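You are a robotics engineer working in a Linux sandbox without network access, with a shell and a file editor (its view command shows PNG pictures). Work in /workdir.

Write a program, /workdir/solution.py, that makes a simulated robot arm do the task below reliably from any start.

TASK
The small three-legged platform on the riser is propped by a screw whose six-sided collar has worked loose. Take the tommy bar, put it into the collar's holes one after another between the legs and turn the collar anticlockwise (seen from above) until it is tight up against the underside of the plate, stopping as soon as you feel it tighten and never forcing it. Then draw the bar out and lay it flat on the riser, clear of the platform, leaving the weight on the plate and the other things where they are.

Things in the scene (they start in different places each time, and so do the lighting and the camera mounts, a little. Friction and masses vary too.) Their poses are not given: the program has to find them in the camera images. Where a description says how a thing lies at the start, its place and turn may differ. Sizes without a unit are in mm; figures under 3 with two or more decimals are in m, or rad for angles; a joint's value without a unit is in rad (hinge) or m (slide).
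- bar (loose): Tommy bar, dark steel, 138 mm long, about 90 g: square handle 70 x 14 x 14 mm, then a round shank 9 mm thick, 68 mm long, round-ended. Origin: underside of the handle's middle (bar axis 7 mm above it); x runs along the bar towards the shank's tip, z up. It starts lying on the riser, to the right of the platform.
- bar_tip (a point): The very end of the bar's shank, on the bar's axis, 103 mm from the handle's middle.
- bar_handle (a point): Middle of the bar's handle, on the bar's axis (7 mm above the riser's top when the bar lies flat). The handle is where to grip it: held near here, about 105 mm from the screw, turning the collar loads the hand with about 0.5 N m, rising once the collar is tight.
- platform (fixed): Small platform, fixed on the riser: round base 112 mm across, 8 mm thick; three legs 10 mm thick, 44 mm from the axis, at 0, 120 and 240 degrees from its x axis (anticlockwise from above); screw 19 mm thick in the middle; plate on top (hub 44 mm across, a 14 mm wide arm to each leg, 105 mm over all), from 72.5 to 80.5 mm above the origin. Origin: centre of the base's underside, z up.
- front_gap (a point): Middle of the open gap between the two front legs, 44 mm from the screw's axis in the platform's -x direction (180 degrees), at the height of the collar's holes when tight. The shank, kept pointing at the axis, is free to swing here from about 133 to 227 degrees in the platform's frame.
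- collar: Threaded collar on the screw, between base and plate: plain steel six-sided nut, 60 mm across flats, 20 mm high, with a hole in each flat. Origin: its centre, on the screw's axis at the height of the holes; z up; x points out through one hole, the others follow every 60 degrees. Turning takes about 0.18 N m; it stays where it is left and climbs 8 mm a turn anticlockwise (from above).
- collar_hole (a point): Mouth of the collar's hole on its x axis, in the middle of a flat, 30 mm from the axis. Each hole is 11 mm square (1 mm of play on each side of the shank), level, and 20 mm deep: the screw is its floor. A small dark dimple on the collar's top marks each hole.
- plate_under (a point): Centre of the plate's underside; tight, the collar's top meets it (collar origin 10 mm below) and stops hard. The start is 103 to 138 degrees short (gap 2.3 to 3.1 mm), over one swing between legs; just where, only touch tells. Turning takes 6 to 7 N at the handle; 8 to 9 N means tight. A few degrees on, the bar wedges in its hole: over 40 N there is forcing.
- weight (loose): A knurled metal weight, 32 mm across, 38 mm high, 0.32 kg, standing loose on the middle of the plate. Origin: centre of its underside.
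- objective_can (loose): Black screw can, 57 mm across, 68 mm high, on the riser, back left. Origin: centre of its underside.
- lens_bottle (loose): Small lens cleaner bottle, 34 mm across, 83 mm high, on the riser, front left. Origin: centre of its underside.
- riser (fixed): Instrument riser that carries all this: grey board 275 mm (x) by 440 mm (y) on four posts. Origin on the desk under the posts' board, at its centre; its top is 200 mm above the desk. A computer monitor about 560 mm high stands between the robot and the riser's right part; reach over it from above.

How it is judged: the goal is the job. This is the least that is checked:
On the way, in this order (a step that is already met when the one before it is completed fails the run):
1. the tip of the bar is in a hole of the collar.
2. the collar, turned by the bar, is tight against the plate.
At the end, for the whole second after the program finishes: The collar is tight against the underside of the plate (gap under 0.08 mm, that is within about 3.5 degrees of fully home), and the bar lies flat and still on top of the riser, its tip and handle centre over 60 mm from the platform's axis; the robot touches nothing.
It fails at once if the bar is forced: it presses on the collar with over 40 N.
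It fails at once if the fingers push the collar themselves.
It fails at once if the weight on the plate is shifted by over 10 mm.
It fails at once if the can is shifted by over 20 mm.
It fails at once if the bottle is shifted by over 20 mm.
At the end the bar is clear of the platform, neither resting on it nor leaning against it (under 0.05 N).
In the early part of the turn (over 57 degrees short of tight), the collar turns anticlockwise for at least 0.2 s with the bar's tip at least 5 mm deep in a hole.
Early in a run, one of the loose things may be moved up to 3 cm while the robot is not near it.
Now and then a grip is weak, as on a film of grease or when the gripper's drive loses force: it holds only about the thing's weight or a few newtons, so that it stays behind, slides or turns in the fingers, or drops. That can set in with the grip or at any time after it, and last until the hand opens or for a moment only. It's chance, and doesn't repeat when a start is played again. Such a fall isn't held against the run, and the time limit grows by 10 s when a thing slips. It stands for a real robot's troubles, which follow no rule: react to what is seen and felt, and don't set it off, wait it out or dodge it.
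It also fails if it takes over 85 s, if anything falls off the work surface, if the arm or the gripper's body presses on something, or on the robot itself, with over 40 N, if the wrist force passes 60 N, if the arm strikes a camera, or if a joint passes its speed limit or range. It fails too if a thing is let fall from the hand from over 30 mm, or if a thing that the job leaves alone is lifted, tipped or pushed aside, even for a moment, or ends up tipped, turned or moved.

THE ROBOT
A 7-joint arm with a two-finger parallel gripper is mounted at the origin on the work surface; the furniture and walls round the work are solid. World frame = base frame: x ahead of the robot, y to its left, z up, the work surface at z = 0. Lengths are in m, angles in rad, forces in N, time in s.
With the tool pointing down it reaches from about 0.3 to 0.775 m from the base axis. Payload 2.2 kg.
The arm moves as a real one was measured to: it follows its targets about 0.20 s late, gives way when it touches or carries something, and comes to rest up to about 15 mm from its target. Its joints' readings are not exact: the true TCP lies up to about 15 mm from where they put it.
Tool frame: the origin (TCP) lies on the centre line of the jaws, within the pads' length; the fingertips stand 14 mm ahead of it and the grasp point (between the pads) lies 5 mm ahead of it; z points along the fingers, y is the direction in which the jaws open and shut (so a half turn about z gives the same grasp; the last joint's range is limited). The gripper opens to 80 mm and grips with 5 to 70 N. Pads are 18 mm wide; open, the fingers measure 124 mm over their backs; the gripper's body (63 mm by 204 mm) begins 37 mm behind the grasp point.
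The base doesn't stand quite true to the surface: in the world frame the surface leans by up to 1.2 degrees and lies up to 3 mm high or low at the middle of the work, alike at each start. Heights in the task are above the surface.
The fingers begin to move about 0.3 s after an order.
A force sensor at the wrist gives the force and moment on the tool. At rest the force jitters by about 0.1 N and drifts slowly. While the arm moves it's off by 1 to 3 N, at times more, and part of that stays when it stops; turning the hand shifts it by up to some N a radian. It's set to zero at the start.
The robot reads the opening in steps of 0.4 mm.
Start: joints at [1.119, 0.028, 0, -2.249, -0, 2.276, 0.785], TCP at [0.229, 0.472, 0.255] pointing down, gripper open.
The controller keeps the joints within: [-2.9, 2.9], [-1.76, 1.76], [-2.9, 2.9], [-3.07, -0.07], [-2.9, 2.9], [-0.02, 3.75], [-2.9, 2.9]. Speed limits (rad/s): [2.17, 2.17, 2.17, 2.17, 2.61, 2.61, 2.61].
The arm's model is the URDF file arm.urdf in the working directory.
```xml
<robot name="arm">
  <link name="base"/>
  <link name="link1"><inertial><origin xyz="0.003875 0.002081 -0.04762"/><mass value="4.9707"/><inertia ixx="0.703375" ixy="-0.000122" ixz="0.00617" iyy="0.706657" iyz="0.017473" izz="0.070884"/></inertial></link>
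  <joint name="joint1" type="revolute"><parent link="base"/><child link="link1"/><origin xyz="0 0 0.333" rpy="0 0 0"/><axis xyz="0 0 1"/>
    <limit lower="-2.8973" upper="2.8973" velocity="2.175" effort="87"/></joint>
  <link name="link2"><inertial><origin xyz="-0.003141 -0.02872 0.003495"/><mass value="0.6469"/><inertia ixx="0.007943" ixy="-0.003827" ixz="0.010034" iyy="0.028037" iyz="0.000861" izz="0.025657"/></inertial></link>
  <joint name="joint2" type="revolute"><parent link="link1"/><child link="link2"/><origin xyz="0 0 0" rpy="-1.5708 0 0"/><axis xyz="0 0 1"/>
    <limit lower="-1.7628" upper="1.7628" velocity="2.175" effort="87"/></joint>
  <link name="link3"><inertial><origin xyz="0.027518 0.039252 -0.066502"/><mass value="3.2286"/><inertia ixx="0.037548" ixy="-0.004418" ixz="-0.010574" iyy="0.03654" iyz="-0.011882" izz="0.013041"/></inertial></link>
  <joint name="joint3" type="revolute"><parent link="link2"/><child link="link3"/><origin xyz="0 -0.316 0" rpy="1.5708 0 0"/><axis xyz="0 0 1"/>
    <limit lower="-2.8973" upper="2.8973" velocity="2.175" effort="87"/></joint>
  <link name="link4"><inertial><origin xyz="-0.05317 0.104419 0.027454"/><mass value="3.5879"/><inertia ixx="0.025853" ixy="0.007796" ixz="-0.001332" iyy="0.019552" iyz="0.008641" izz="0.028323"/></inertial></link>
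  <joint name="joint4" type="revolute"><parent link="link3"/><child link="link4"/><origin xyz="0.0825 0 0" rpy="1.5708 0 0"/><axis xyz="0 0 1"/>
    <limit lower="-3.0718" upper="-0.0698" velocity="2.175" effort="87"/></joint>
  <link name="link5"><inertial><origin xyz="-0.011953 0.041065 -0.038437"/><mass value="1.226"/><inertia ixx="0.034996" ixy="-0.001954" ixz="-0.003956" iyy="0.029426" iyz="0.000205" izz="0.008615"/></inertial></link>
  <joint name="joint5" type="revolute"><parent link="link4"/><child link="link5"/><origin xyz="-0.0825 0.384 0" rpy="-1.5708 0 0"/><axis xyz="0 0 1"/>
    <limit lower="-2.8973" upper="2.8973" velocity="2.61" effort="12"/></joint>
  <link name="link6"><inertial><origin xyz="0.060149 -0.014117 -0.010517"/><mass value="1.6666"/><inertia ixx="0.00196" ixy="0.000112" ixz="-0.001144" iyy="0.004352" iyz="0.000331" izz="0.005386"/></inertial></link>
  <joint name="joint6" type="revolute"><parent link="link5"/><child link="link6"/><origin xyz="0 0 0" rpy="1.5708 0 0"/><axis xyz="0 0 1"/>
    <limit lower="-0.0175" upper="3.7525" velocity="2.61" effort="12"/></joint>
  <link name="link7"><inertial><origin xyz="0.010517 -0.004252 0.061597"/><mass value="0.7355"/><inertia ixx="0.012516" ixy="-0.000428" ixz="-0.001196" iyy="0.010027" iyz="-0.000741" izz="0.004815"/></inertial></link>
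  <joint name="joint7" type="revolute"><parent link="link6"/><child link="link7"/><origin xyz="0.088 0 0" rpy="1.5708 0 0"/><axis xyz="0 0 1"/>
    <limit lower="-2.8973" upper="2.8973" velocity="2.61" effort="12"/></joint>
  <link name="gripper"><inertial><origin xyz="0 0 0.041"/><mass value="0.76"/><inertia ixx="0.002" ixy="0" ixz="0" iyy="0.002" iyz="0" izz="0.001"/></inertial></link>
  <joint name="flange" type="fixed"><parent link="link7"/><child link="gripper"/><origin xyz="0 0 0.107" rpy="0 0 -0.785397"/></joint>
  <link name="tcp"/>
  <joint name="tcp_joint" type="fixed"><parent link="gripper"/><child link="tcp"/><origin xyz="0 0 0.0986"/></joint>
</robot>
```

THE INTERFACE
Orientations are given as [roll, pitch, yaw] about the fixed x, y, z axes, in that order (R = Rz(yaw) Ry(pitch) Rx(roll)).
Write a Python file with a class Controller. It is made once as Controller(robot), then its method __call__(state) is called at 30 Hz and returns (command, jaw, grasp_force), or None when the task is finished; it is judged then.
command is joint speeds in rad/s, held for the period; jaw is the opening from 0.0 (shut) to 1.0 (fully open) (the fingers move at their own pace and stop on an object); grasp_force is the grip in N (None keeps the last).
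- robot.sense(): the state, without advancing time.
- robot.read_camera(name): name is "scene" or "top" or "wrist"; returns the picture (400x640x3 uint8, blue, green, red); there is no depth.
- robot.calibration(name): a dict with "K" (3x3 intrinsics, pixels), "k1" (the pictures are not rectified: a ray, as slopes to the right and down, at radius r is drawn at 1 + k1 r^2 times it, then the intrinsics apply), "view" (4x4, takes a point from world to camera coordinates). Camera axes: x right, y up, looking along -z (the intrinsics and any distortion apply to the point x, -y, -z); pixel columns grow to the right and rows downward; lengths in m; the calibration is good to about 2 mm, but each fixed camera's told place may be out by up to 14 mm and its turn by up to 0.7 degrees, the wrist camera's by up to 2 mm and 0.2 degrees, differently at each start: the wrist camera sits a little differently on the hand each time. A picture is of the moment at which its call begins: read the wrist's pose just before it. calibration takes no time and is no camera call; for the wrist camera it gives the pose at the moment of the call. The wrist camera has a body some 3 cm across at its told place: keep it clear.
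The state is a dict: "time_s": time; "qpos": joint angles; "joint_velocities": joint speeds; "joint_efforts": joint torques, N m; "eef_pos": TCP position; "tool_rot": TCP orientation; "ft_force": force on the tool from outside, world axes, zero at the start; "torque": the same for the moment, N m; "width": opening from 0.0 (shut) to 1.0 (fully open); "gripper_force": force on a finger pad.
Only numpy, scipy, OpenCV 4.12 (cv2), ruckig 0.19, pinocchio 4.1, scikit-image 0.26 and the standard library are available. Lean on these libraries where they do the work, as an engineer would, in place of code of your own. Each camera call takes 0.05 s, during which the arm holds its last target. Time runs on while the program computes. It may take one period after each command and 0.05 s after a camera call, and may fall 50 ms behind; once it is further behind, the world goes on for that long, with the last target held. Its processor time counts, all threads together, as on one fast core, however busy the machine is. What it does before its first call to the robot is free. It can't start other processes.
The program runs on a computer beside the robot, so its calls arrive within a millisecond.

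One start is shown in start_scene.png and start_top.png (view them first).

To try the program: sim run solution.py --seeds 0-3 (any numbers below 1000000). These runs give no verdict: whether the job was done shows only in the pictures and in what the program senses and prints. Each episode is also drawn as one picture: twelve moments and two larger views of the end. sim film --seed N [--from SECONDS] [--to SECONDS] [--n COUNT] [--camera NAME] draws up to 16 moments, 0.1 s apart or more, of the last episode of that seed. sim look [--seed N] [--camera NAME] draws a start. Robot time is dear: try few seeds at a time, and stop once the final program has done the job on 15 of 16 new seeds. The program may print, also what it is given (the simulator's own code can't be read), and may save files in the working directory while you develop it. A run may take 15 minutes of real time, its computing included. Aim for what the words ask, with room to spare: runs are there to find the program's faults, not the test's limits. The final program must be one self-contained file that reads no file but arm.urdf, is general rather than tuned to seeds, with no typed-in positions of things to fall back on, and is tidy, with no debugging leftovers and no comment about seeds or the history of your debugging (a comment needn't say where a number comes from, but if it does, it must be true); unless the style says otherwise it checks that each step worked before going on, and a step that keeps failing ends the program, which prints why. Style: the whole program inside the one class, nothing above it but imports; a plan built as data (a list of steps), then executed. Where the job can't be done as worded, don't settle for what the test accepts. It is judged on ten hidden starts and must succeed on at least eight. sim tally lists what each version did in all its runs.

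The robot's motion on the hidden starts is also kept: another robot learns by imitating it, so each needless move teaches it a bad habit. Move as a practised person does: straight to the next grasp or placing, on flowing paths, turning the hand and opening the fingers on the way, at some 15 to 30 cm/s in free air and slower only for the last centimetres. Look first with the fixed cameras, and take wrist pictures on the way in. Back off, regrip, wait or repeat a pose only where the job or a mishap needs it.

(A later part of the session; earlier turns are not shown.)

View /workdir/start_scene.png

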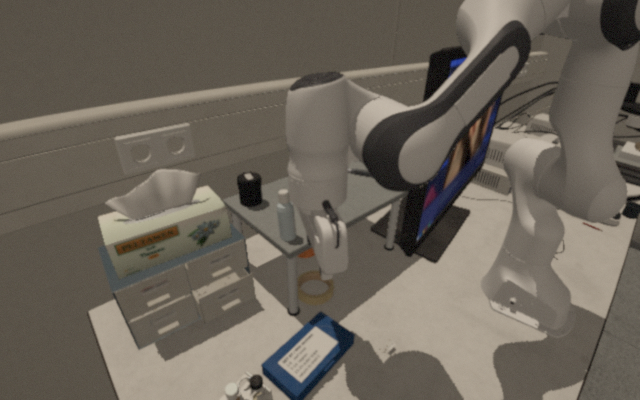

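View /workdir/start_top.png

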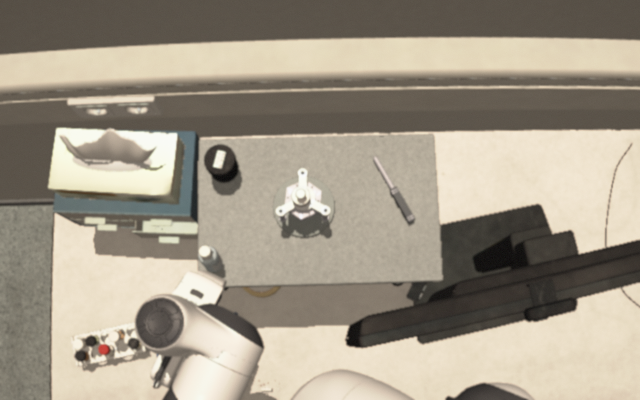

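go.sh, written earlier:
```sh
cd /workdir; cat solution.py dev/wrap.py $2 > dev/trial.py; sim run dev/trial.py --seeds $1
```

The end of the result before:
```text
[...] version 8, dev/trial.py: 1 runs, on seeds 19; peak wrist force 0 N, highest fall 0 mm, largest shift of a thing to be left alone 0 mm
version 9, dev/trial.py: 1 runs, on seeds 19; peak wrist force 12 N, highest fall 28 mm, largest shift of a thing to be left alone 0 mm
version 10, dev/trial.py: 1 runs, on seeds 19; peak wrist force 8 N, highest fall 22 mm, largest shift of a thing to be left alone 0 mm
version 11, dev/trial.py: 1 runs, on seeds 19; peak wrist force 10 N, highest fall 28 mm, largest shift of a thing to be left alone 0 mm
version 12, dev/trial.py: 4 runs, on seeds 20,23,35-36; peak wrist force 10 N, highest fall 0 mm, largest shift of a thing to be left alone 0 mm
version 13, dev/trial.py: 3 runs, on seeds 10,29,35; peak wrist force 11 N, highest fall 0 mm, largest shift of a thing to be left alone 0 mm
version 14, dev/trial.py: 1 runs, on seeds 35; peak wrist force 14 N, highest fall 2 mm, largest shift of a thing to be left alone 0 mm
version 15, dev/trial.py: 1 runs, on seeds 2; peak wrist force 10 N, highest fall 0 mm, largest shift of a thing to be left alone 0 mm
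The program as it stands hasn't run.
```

```bash
cd /workdir && cp solution.py dev/solution_ctx2.py && cat > dev/e50.py <<'EOF'
from dev.ed import Ed
e=Ed()
e.rep('''        return dict(aim=aim, heading=self.hole + askew, back=self.MOUTH_RADIUS - depth, lean=0.0, roll=roll, pitch=pitch)
''','''        back = self.MOUTH_RADIUS - depth
        return dict(aim=aim, heading=self.hole + askew, back=back, lean=0.0, roll=roll, pitch=pitch)
''')
e.rep('''        self._move(1.0, elbow=1.0)
''','')
e.rep('''            yield from self._until(self.now + 0.17)
        if len(self.sightings) < 2 or self._holes() is None:
            raise self.Mishap("the wrist camera has not made out the platform and the collar")
''','''            yield from self._until(self.now + 0.17)
        self._check_seen()

    def _check_seen(self):
        if len(self.sightings) < 2 or self._holes() is None:
            raise self.Mishap("the wrist camera has not made out the platform and the collar")
''')
e.rep('''            yield from self._watch_platform()
        if len(self.sightings) < 2 or self._holes() is None:
            raise self.Mishap("the wrist camera has not made out the platform and the collar")
''','''            yield from self._watch_platform()
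        self._check_seen()
''')
e.rep('''        for self.lean, self.lean_from in np.radians(leans):
''','''        for lean, lean_from in np.radians(leans):
            self.lean, self.lean_from = lean, lean_from
''')
e.rep('''            choices.append((merit[best], self.lean, self.lean_from, fine''','''            choices.append((merit[best], lean, lean_from, fine''')
e.rep('''            for self.grip_force in (self.LIGHT_GRIP, self.GRIP_FORCE):
''','''            for force in (self.LIGHT_GRIP, self.GRIP_FORCE):
                self.grip_force = force
''')
e.rep('''    def _withdraw(self):
        self._move(0.3, heading=self.hole)
        end = self._move(0.8, back=self.TIP_OUT)
        yield from self._until(end - 0.2)
        yield from self._check_hold()
''','''    def _withdraw(self):
        """Draws the tip out along the hole."""
        self._move(0.3, heading=self.hole)
        end = self._move(0.8, back=self.TIP_OUT)
        yield from self._until(end - 0.2)
        yield from self._check_hold()
        while self._depth() > -0.002:
            if self.now > end + 0.7:
                raise self.Mishap("the bar does not come out of the hole")
            yield from self._tick()
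''')
e.rep('''    def _change_hole(self):
''','''    def _change_hole(self):
        """Swings back, with the tip just clear of the collar, to the next hole."""
''')
e.rep('''    def _check_end(self):
''','''    def _check_end(self):
        """Makes sure that the collar is tight and that the bar is seen lying where it should."""
''')
e.rep('''    def _let_go(self):
''','''    def _let_go(self):
        """Opens the fingers a little."""
''')
e.rep('''    def _level_bar(self):
''','''    def _level_bar(self):
        """Raises the regripped handle until the bar lies level in its hole."""
''')
e.rep('''    def _approach(self):
''','''    def _approach(self):
        """Moves over the bar at carrying height."""
''')
e.save()
EOF
python -m dev.e50; awk 'length>120' solution.py
python - <<'EOF'
import re,ast
s=open('/workdir/solution.py').read()
names=set(re.findall(r'\b[A-Z][A-Z_]{2,}\b',s))
for n in sorted(names):
    if len(re.findall(r'\b'+n+r'\b',s))<2: print('once',n)
for n in set(re.findall(r'def (_\w+)',s)):
    if len(re.findall(r'\b'+n+r'\b',s))<2: print('unused',n)
for n in set(re.findall(r'self\.([a-z]\w+)',s)):
    if len(re.findall(r'self\.'+n+r'\b',s))<2: print('attr once',n)
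EOF
python -m dev.fake 0 | tail -8; cat dev/wrap.py
```

```text
once BORDER_CONSTANT
once BORDER_REPLICATE
once INTER_LINEAR
once MORPH_OPEN
once TM_CCOEFF_NORMED
unused __call__
unused __init__
Done: the collar is tight after 147 degrees and the bar is laid down.
0.4537856055185257 -0.7059188085181711 0.5031580308009006 (array([-0.0553, -0.1724,  0.007 ]), np.float64(0.2617993877991496))

import pickle, time, traceback, os
Base=Controller
class Rob:
    def __init__(s,r,c): s.r=r;s.c=c
    def __getattr__(s,k): return getattr(s.r,k)
    def read_camera(s,n):
        st=s.r.sense();cal=s.r.calibration(n);im=s.r.read_camera(n);c=s.c
        c.pics.append(dict(name=n,st=st,c=cal,im=im,cal=np.copy(getattr(c,'cal',0)),step=c.step,goal=dict(getattr(c,'goal',{})),bar=getattr(c,'bar',None)));return im
def frames(g):
    F={}
    while g is not None and g.gi_frame is not None: F[g.gi_code.co_name]=g.gi_frame.f_locals;g=g.gi_yieldfrom
    return F
class Controller(Base):
    def __init__(s,r):
        s.pics=[];s.log=[];s.laststep=None;s.step='';s.cals=[];s.shifts=[];s.notes=[];s.steps=[];s.t0=0;Base.__init__(s,Rob(r,s))
    def _calibrate(s,v):
        a=s.cal;r=Base._calibrate(s,v)
        if r is not None:
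            g=s.sightings[-1];s.cals.append('%.1f:%d/%.1f'%(s.now,len(g.wanted)//2,np.abs(g.jacobian@((a-s.prior)/s.SPREAD)-g.wanted).max()))
        return r
    def _shift_in_hand(s,v):
        r=Base._shift_in_hand(s,v);s.shifts.append('%.1f:'%s.now+('None' if r is None else '%.2f,%.2f'%tuple(r[:2]*1e3)));return r
    def _find_dimples(s,v):
        r=Base._find_dimples(s,v);ref=s.hole if s.hole is not None else s._holes() or 0
        s.notes.append('%.1f:%s%.0f'%(s.now,'' if s.hole is None else '*',np.degrees(s._wrap(ref,np.pi/3)))+str(np.degrees(s._wrap(r-ref,np.pi/3)).round(1).tolist()).replace(' ',''));return r
    def _see_hanging(s,v):
        r=Base._see_hanging(s,v);print('   hanging',r if r is None else (r*[1e3,57.3,57.3,57.3]).round(1));return r
    def _see_bar(s,v,*a):
        r=Base._see_bar(s,v,*a);print('   see_bar %.1f'%s.now,r,(s.bar[0]*1e3).round(1),round(np.degrees(s.bar[1]),1),'room %.0f'%(1e3*s._bar_room(*s.bar)));return r
    def __call__(s,st):
        if 'hook' in globals(): hook(s,st)
        try: c=Base.__call__(s,st)
        except Exception: print(traceback.format_exc());c=None
        F=frames(s.script)
        if len(F)>1: s.step=list(F)[1]
        if s.step!=s.laststep or c is None:
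            s.laststep=s.step;s.t0=st['time_s'];s.steps.append('%.1f%s(%.0f)'%(st['time_s'],s.step,np.degrees(s.turned)))
        if 'hook2' in globals() and c is not None: c=hook2(s,st,c)
        if c is not None:
            T=F.get('_turn');T=(s.now,T['bearing'],s.goal['heading'],T['force'],T['effort'],T['wedge'],T['moving'],T['ease']) if T and 'share' not in T and 'wedge' in T else None
            s.log.append(dict(st=st,cmd=c[0],err=F['_tick']['error'],course=F['_tick']['course'],tip=s._tip().homogeneous,axis=s.axis.copy(),turn=T,step=s.step,cal=s.cal.copy(),load=s.load.copy()))
        else:
            np.set_printoptions(precision=1,suppress=True,linewidth=200)
            print(*s.steps);print('shifts',*s.shifts);print('collar',*s.notes);print('hold',hasattr(s,'tip_in_camera') and 1e3*s._latest()['hold'],'cal',1e3*(s.cal-s.prior),1e3*s.axis);print('innov',*s.cals);print('swing',np.degrees([getattr(s,k,0) for k in('lean','lean_from','first_heading','last_heading')]),'loose',{k:v*1e3 for k,v in s.loose.items()},'monitor',1e3*(s.monitor[0]+s.axis[:2]),1e2*s.monitor[1])
            n=len([f for f in os.listdir('/workdir/dev/runs')])
            pickle.dump((s.log,s.pics,(s.wrist_mount.homogeneous,s.top_axis)),open('/workdir/dev/runs/%03d.pkl'%n,'wb'));print('saved',n)
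        return c
```

```bash
cd /workdir && sh dev/go.sh 50-52
```

```text
seed 50: ran (38.68 s, 0.06 s of it while the program computed)
  peaks (forces smoothed over 0.04 s; joint_speed as a share of its limit): {'wrist_N': 7.81, 'joint_speed': 0.69}
  printed:
       see_bar 3.5 True [  26.7 -205.2    6.9] 15.5 room 142
       see_bar 4.4 True [  27.1 -205.5    7. ] 14.7 room 143
    carry: the bar has moved in the fingers; recovering.
       see_bar 11.2 True [  27.1 -205.5    7. ] 14.7 room 143
       see_bar 11.9 True [  27.2 -205.5    7. ] 14.7 room 143
    carry: the bar has moved in the fingers; recovering.
       see_bar 18.8 True [  27.1 -205.6    7. ] 14.7 room 143
       see_bar 19.5 True [  27.1 -205.7    7. ] 14.8 room 143
    carry: the bar has moved in the fingers; recovering.
       see_bar 26.3 True [  27.1 -205.6    7. ] 14.7 room 143
       see_bar 27.0 True [  27.1 -205.6    6.9] 14.7 room 143
    carry: the bar has moved in the fingers; recovering.
       see_bar 33.8 True [  27.1 -205.7    6.9] 14.7 room 143
       see_bar 34.5 True [  27.1 -205.7    6.9] 14.7 room 143
    carry: the bar has moved in the fingers; giving up.
    0.0_survey(0) 0.1_set_out(0) 3.4_reach(0) 5.4_grip(0) 5.7_carry(0) 7.2_lay_down(0) 11.2_reach(0) 12.5_grip(0) 13.2_carry(0) 14.7_lay_down(0) 18.7_reach(0) 20.0_grip(0) 20.7_carry(0) 22.3_lay_down(0) 26.3_reach(0) 27.6_grip(0) 28.3_carry(0) 29.8_lay_down(0) 33.8_reach(0) 35.1_grip(0) 35.8_carry(0) 37.3_carry(0)
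    shifts 6.1:0.01,0.02 7.1:0.87,0.18 7.2:0.88,0.24 13.7:0.02,-0.02 14.6:0.84,0.11 14.7:0.85,0.20 21.2:0.02,-0.04 22.2:0.83,0.16 22.3:0.84,0.21 28.7:0.01,0.02 29.7:0.85,0.13 29.8:0.87,0.22 36.3:0.01,-0.01 37.2:0.80,0.11 37.3:0.82,0.22
    collar 2.6:0[23.8,24.0,24.4] 2.8:24[] 3.0:24[] 3.2:24[0.5] 6.1:24[] 7.1:24[0.3] 7.2:24[-0.6,-0.2] 13.7:24[] 14.6:24[0.0] 14.7:24[-0.3,-0.0] 21.2:24[] 22.2:24[0.2] 22.3:24[-0.5,0.1] 28.7:24[] 29.7:24[0.3] 29.8:24[-0.6,0.3] 36.3:24[] 37.2:24[0.1] 37.3:24[-0.4,0.0]
    hold [88.1  0.4 10.7  0.2  0. ] cal [ 0.   0.4 -1.1  0.  -1.6 -0.3 -0.8 -0.2 -1.1 -0.8 -1.7 -0.3 -1.1 -0.2 -0.4 12.5  8.   1.6 -1.   3.1] [475.7 295.3 201.6]
    innov 2.4:3/91.4 2.6:3/2.5 2.8:3/4.5 3.0:3/1.2 3.2:3/0.8 7.1:2/2.8 7.2:2/1.4 14.6:2/1.2 14.7:2/0.6 22.2:2/0.9 22.3:2/0.6 29.7:2/0.7 29.8:2/0.5 37.2:2/0.3 37.3:2/0.3
    swing [ 26.  -10.  -28.4  38.9] loose {'can': array([ 64., 100.]), 'bottle': array([-135.,  124.])} monitor [209.2 215.4] [ 17.5 -98.4]
    saved 23
seed 51: ran (37.8 s, 0.05 s of it while the program computed)
  peaks (forces smoothed over 0.04 s; joint_speed as a share of its limit): {'wrist_N': 9.69, 'joint_speed': 0.7}
  printed:
       see_bar 3.5 True [  28.9 -211.8    7.1] 29.3 room 136
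       see_bar 4.4 False [  28.9 -211.8    7.1] 29.3 room 136
       see_bar 4.8 True [  28.5 -211.2    7.1] 29.7 room 135
    carry: the bar has moved in the fingers; recovering.
       see_bar 10.0 True [  28.6 -210.5    6.9] 29.2 room 135
       see_bar 10.7 True [  28.3 -210.1    7.1] 28.5 room 135
       see_bar 36.5 True [  29.2 -211.8    7. ] 30.9 room 134
    Done: the collar is tight after 130 degrees and the bar is laid down.
    0.0_survey(0) 0.1_set_out(0) 3.4_reach(0) 6.5_grip(0) 6.7_carry(0) 7.2_lay_down(0) 10.0_reach(0) 11.3_grip(0) 12.0_carry(0) 14.8_insert(0) 15.9_turn(0) 19.5_withdraw(67) 20.1_change_hole(67) 21.4_insert(67) 22.5_turn(67) 26.3_withdraw(127) 27.1_change_hole(127) 28.3_insert(127) 29.5_turn(127) 31.4_withdraw(130) 32.0_lay_down(130) 36.4_check_end(130) 36.5_check_end(130)
    shifts 7.1:2.41,0.13 7.2:2.42,0.13 12.4:0.01,0.05 13.7:-0.01,0.13 14.2:0.01,0.12 15.9:0.02,-0.12 19.5:-0.01,0.25 20.1:-0.00,0.16 21.1:0.00,-0.03 22.5:0.02,-0.12 26.3:-0.03,0.12 27.0:-0.02,0.09 28.0:0.00,-0.05 29.5:0.02,-0.12 31.4:0.02,-0.07 32.0:0.01,-0.12
    collar 2.6:0[25.4,25.0,24.5,24.3] 2.8:25[0.8,0.2,-0.3,-0.4,0.6] 3.0:25[0.0,-0.2,0.3,0.5,-0.3,0.1] 3.2:25[0.2,-0.3,0.5,-0.5,0.6] 7.1:25[] 7.2:25[] 12.4:25[] 13.7:25[-0.3,0.1,0.2,0.1,0.4] 14.2:25[-0.0] 15.9:*25[0.1,-0.2,-0.3] 19.5:*-28[-0.4,-1.4,-1.1] 20.1:*-28[] 21.1:-28[] 22.5:*-28[0.0,-0.4,-0.6] 26.3:*-28[0.5,-0.1,0.1] 27.0:*-28[] 28.0:-28[] 29.5:*-28[0.7,0.4,0.2] 31.4:*-23[-2.0,-2.1,-2.2] 32.0:*-25[]
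    hold [87.7 -0.5 10.  -0.4  0. ] cal [  0.3   0.3  -1.5   0.4  -0.4   0.3   0.4  -0.1   1.   -0.8  -0.8  -1.6  -2.   -1.2   0.2   2.8 -10.4   1.1   4.   -4.8] [455.3 298.5 201.1]
    innov 2.4:3/40.4 2.6:3/7.2 2.8:3/5.6 3.0:3/1.2 3.2:3/0.8 13.7:3/7.7 14.2:1/2.2 15.9:1/3.0 19.5:1/8.4 20.1:1/1.0 22.5:1/0.7 26.3:1/0.7 27.0:1/0.5 29.5:1/0.0 31.4:1/1.5 32.0:1/1.0
    swing [ 15.  -25.  -39.3  32. ] loose {'can': array([ 56., 104.]), 'bottle': array([-87., 140.])} monitor [215.1 214.7] [  9.  -99.6]
    saved 22
seed 52: ran (24.93 s)
  peaks (forces smoothed over 0.04 s; joint_speed as a share of its limit): {'wrist_N': 9.9, 'joint_speed': 0.69}
  printed:
       see_bar 3.4 True [ -10.4 -145.9    6.9] 17.0 room 73
       see_bar 4.1 True [ -10.3 -146.7    7.2] 16.9 room 74
       see_bar 23.6 True [  -7.7 -154.7    6.9] 17.0 room 83
    Done: the collar is tight after 104 degrees and the bar is laid down.
    0.0_survey(0) 0.1_set_out(0) 3.4_reach(0) 5.1_grip(0) 5.5_carry(0) 8.1_insert(0) 9.3_turn(0) 12.3_withdraw(55) 13.0_change_hole(55) 14.2_insert(55) 15.4_turn(55) 18.9_withdraw(104) 19.6_lay_down(104) 23.6_check_end(104) 23.6_check_end(104)
    shifts 6.0:-0.04,0.08 7.0:-0.01,0.23 7.6:0.01,0.17 9.3:0.01,0.08 12.3:-0.05,0.00 13.0:-0.03,-0.13 14.0:-0.01,0.10 15.4:0.02,-0.01 18.9:-0.02,-0.04 19.6:-0.04,-0.12
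    collar 2.7:0[-28.3,-28.3,-28.2] 3.0:-28[-0.1,-0.1,-0.0,-0.2,-0.0] 3.2:-28[0.0,-0.0,0.1,0.1] 6.0:-28[] 7.0:-28[0.1,-0.2,-0.0,0.1,0.1,-2.2] 7.6:-28[-0.1] 9.3:*-28[-1.9,0.1,0.0] 12.3:*27[-0.0,-0.3,-1.8] 13.0:*27[] 14.0:27[] 15.4:*27[-0.2,-0.3,-0.3] 18.9:*18[-1.8,-2.0] 19.6:*16[]
    hold [89.7 -0.3  8.9  0.4  0. ] cal [-0.4  0.2  0.2 -0.2 -0.5  1.4  0.6  1.1  0.   0.9 -1.1 -1.9 -0.6  0.4  0.3 -4.8 12.4  0.9 -0.2 -4.4] [479.1 282.  200.9]
    innov 2.5:3/95.6 2.7:3/1.1 3.0:3/1.6 3.2:3/0.5 7.0:3/2.6 7.6:1/4.1 9.3:1/0.8 12.3:1/15.1 13.0:1/2.6 15.4:1/0.6 18.9:1/1.3 19.6:1/1.9
    swing [ 15.  -10.  -46.3  27. ] loose {'can': array([ 64., 128.]), 'bottle': array([-114.,  162.])} monitor [212.8 213. ] [ 12.6 -99.2]
    saved 21
seed 50 drawn, picture: /workdir/pics/film_27_50.png
seed 51 drawn, picture: /workdir/pics/film_27_51.png
seed 52 drawn, picture: /workdir/pics/film_27_52.png
3 run
```

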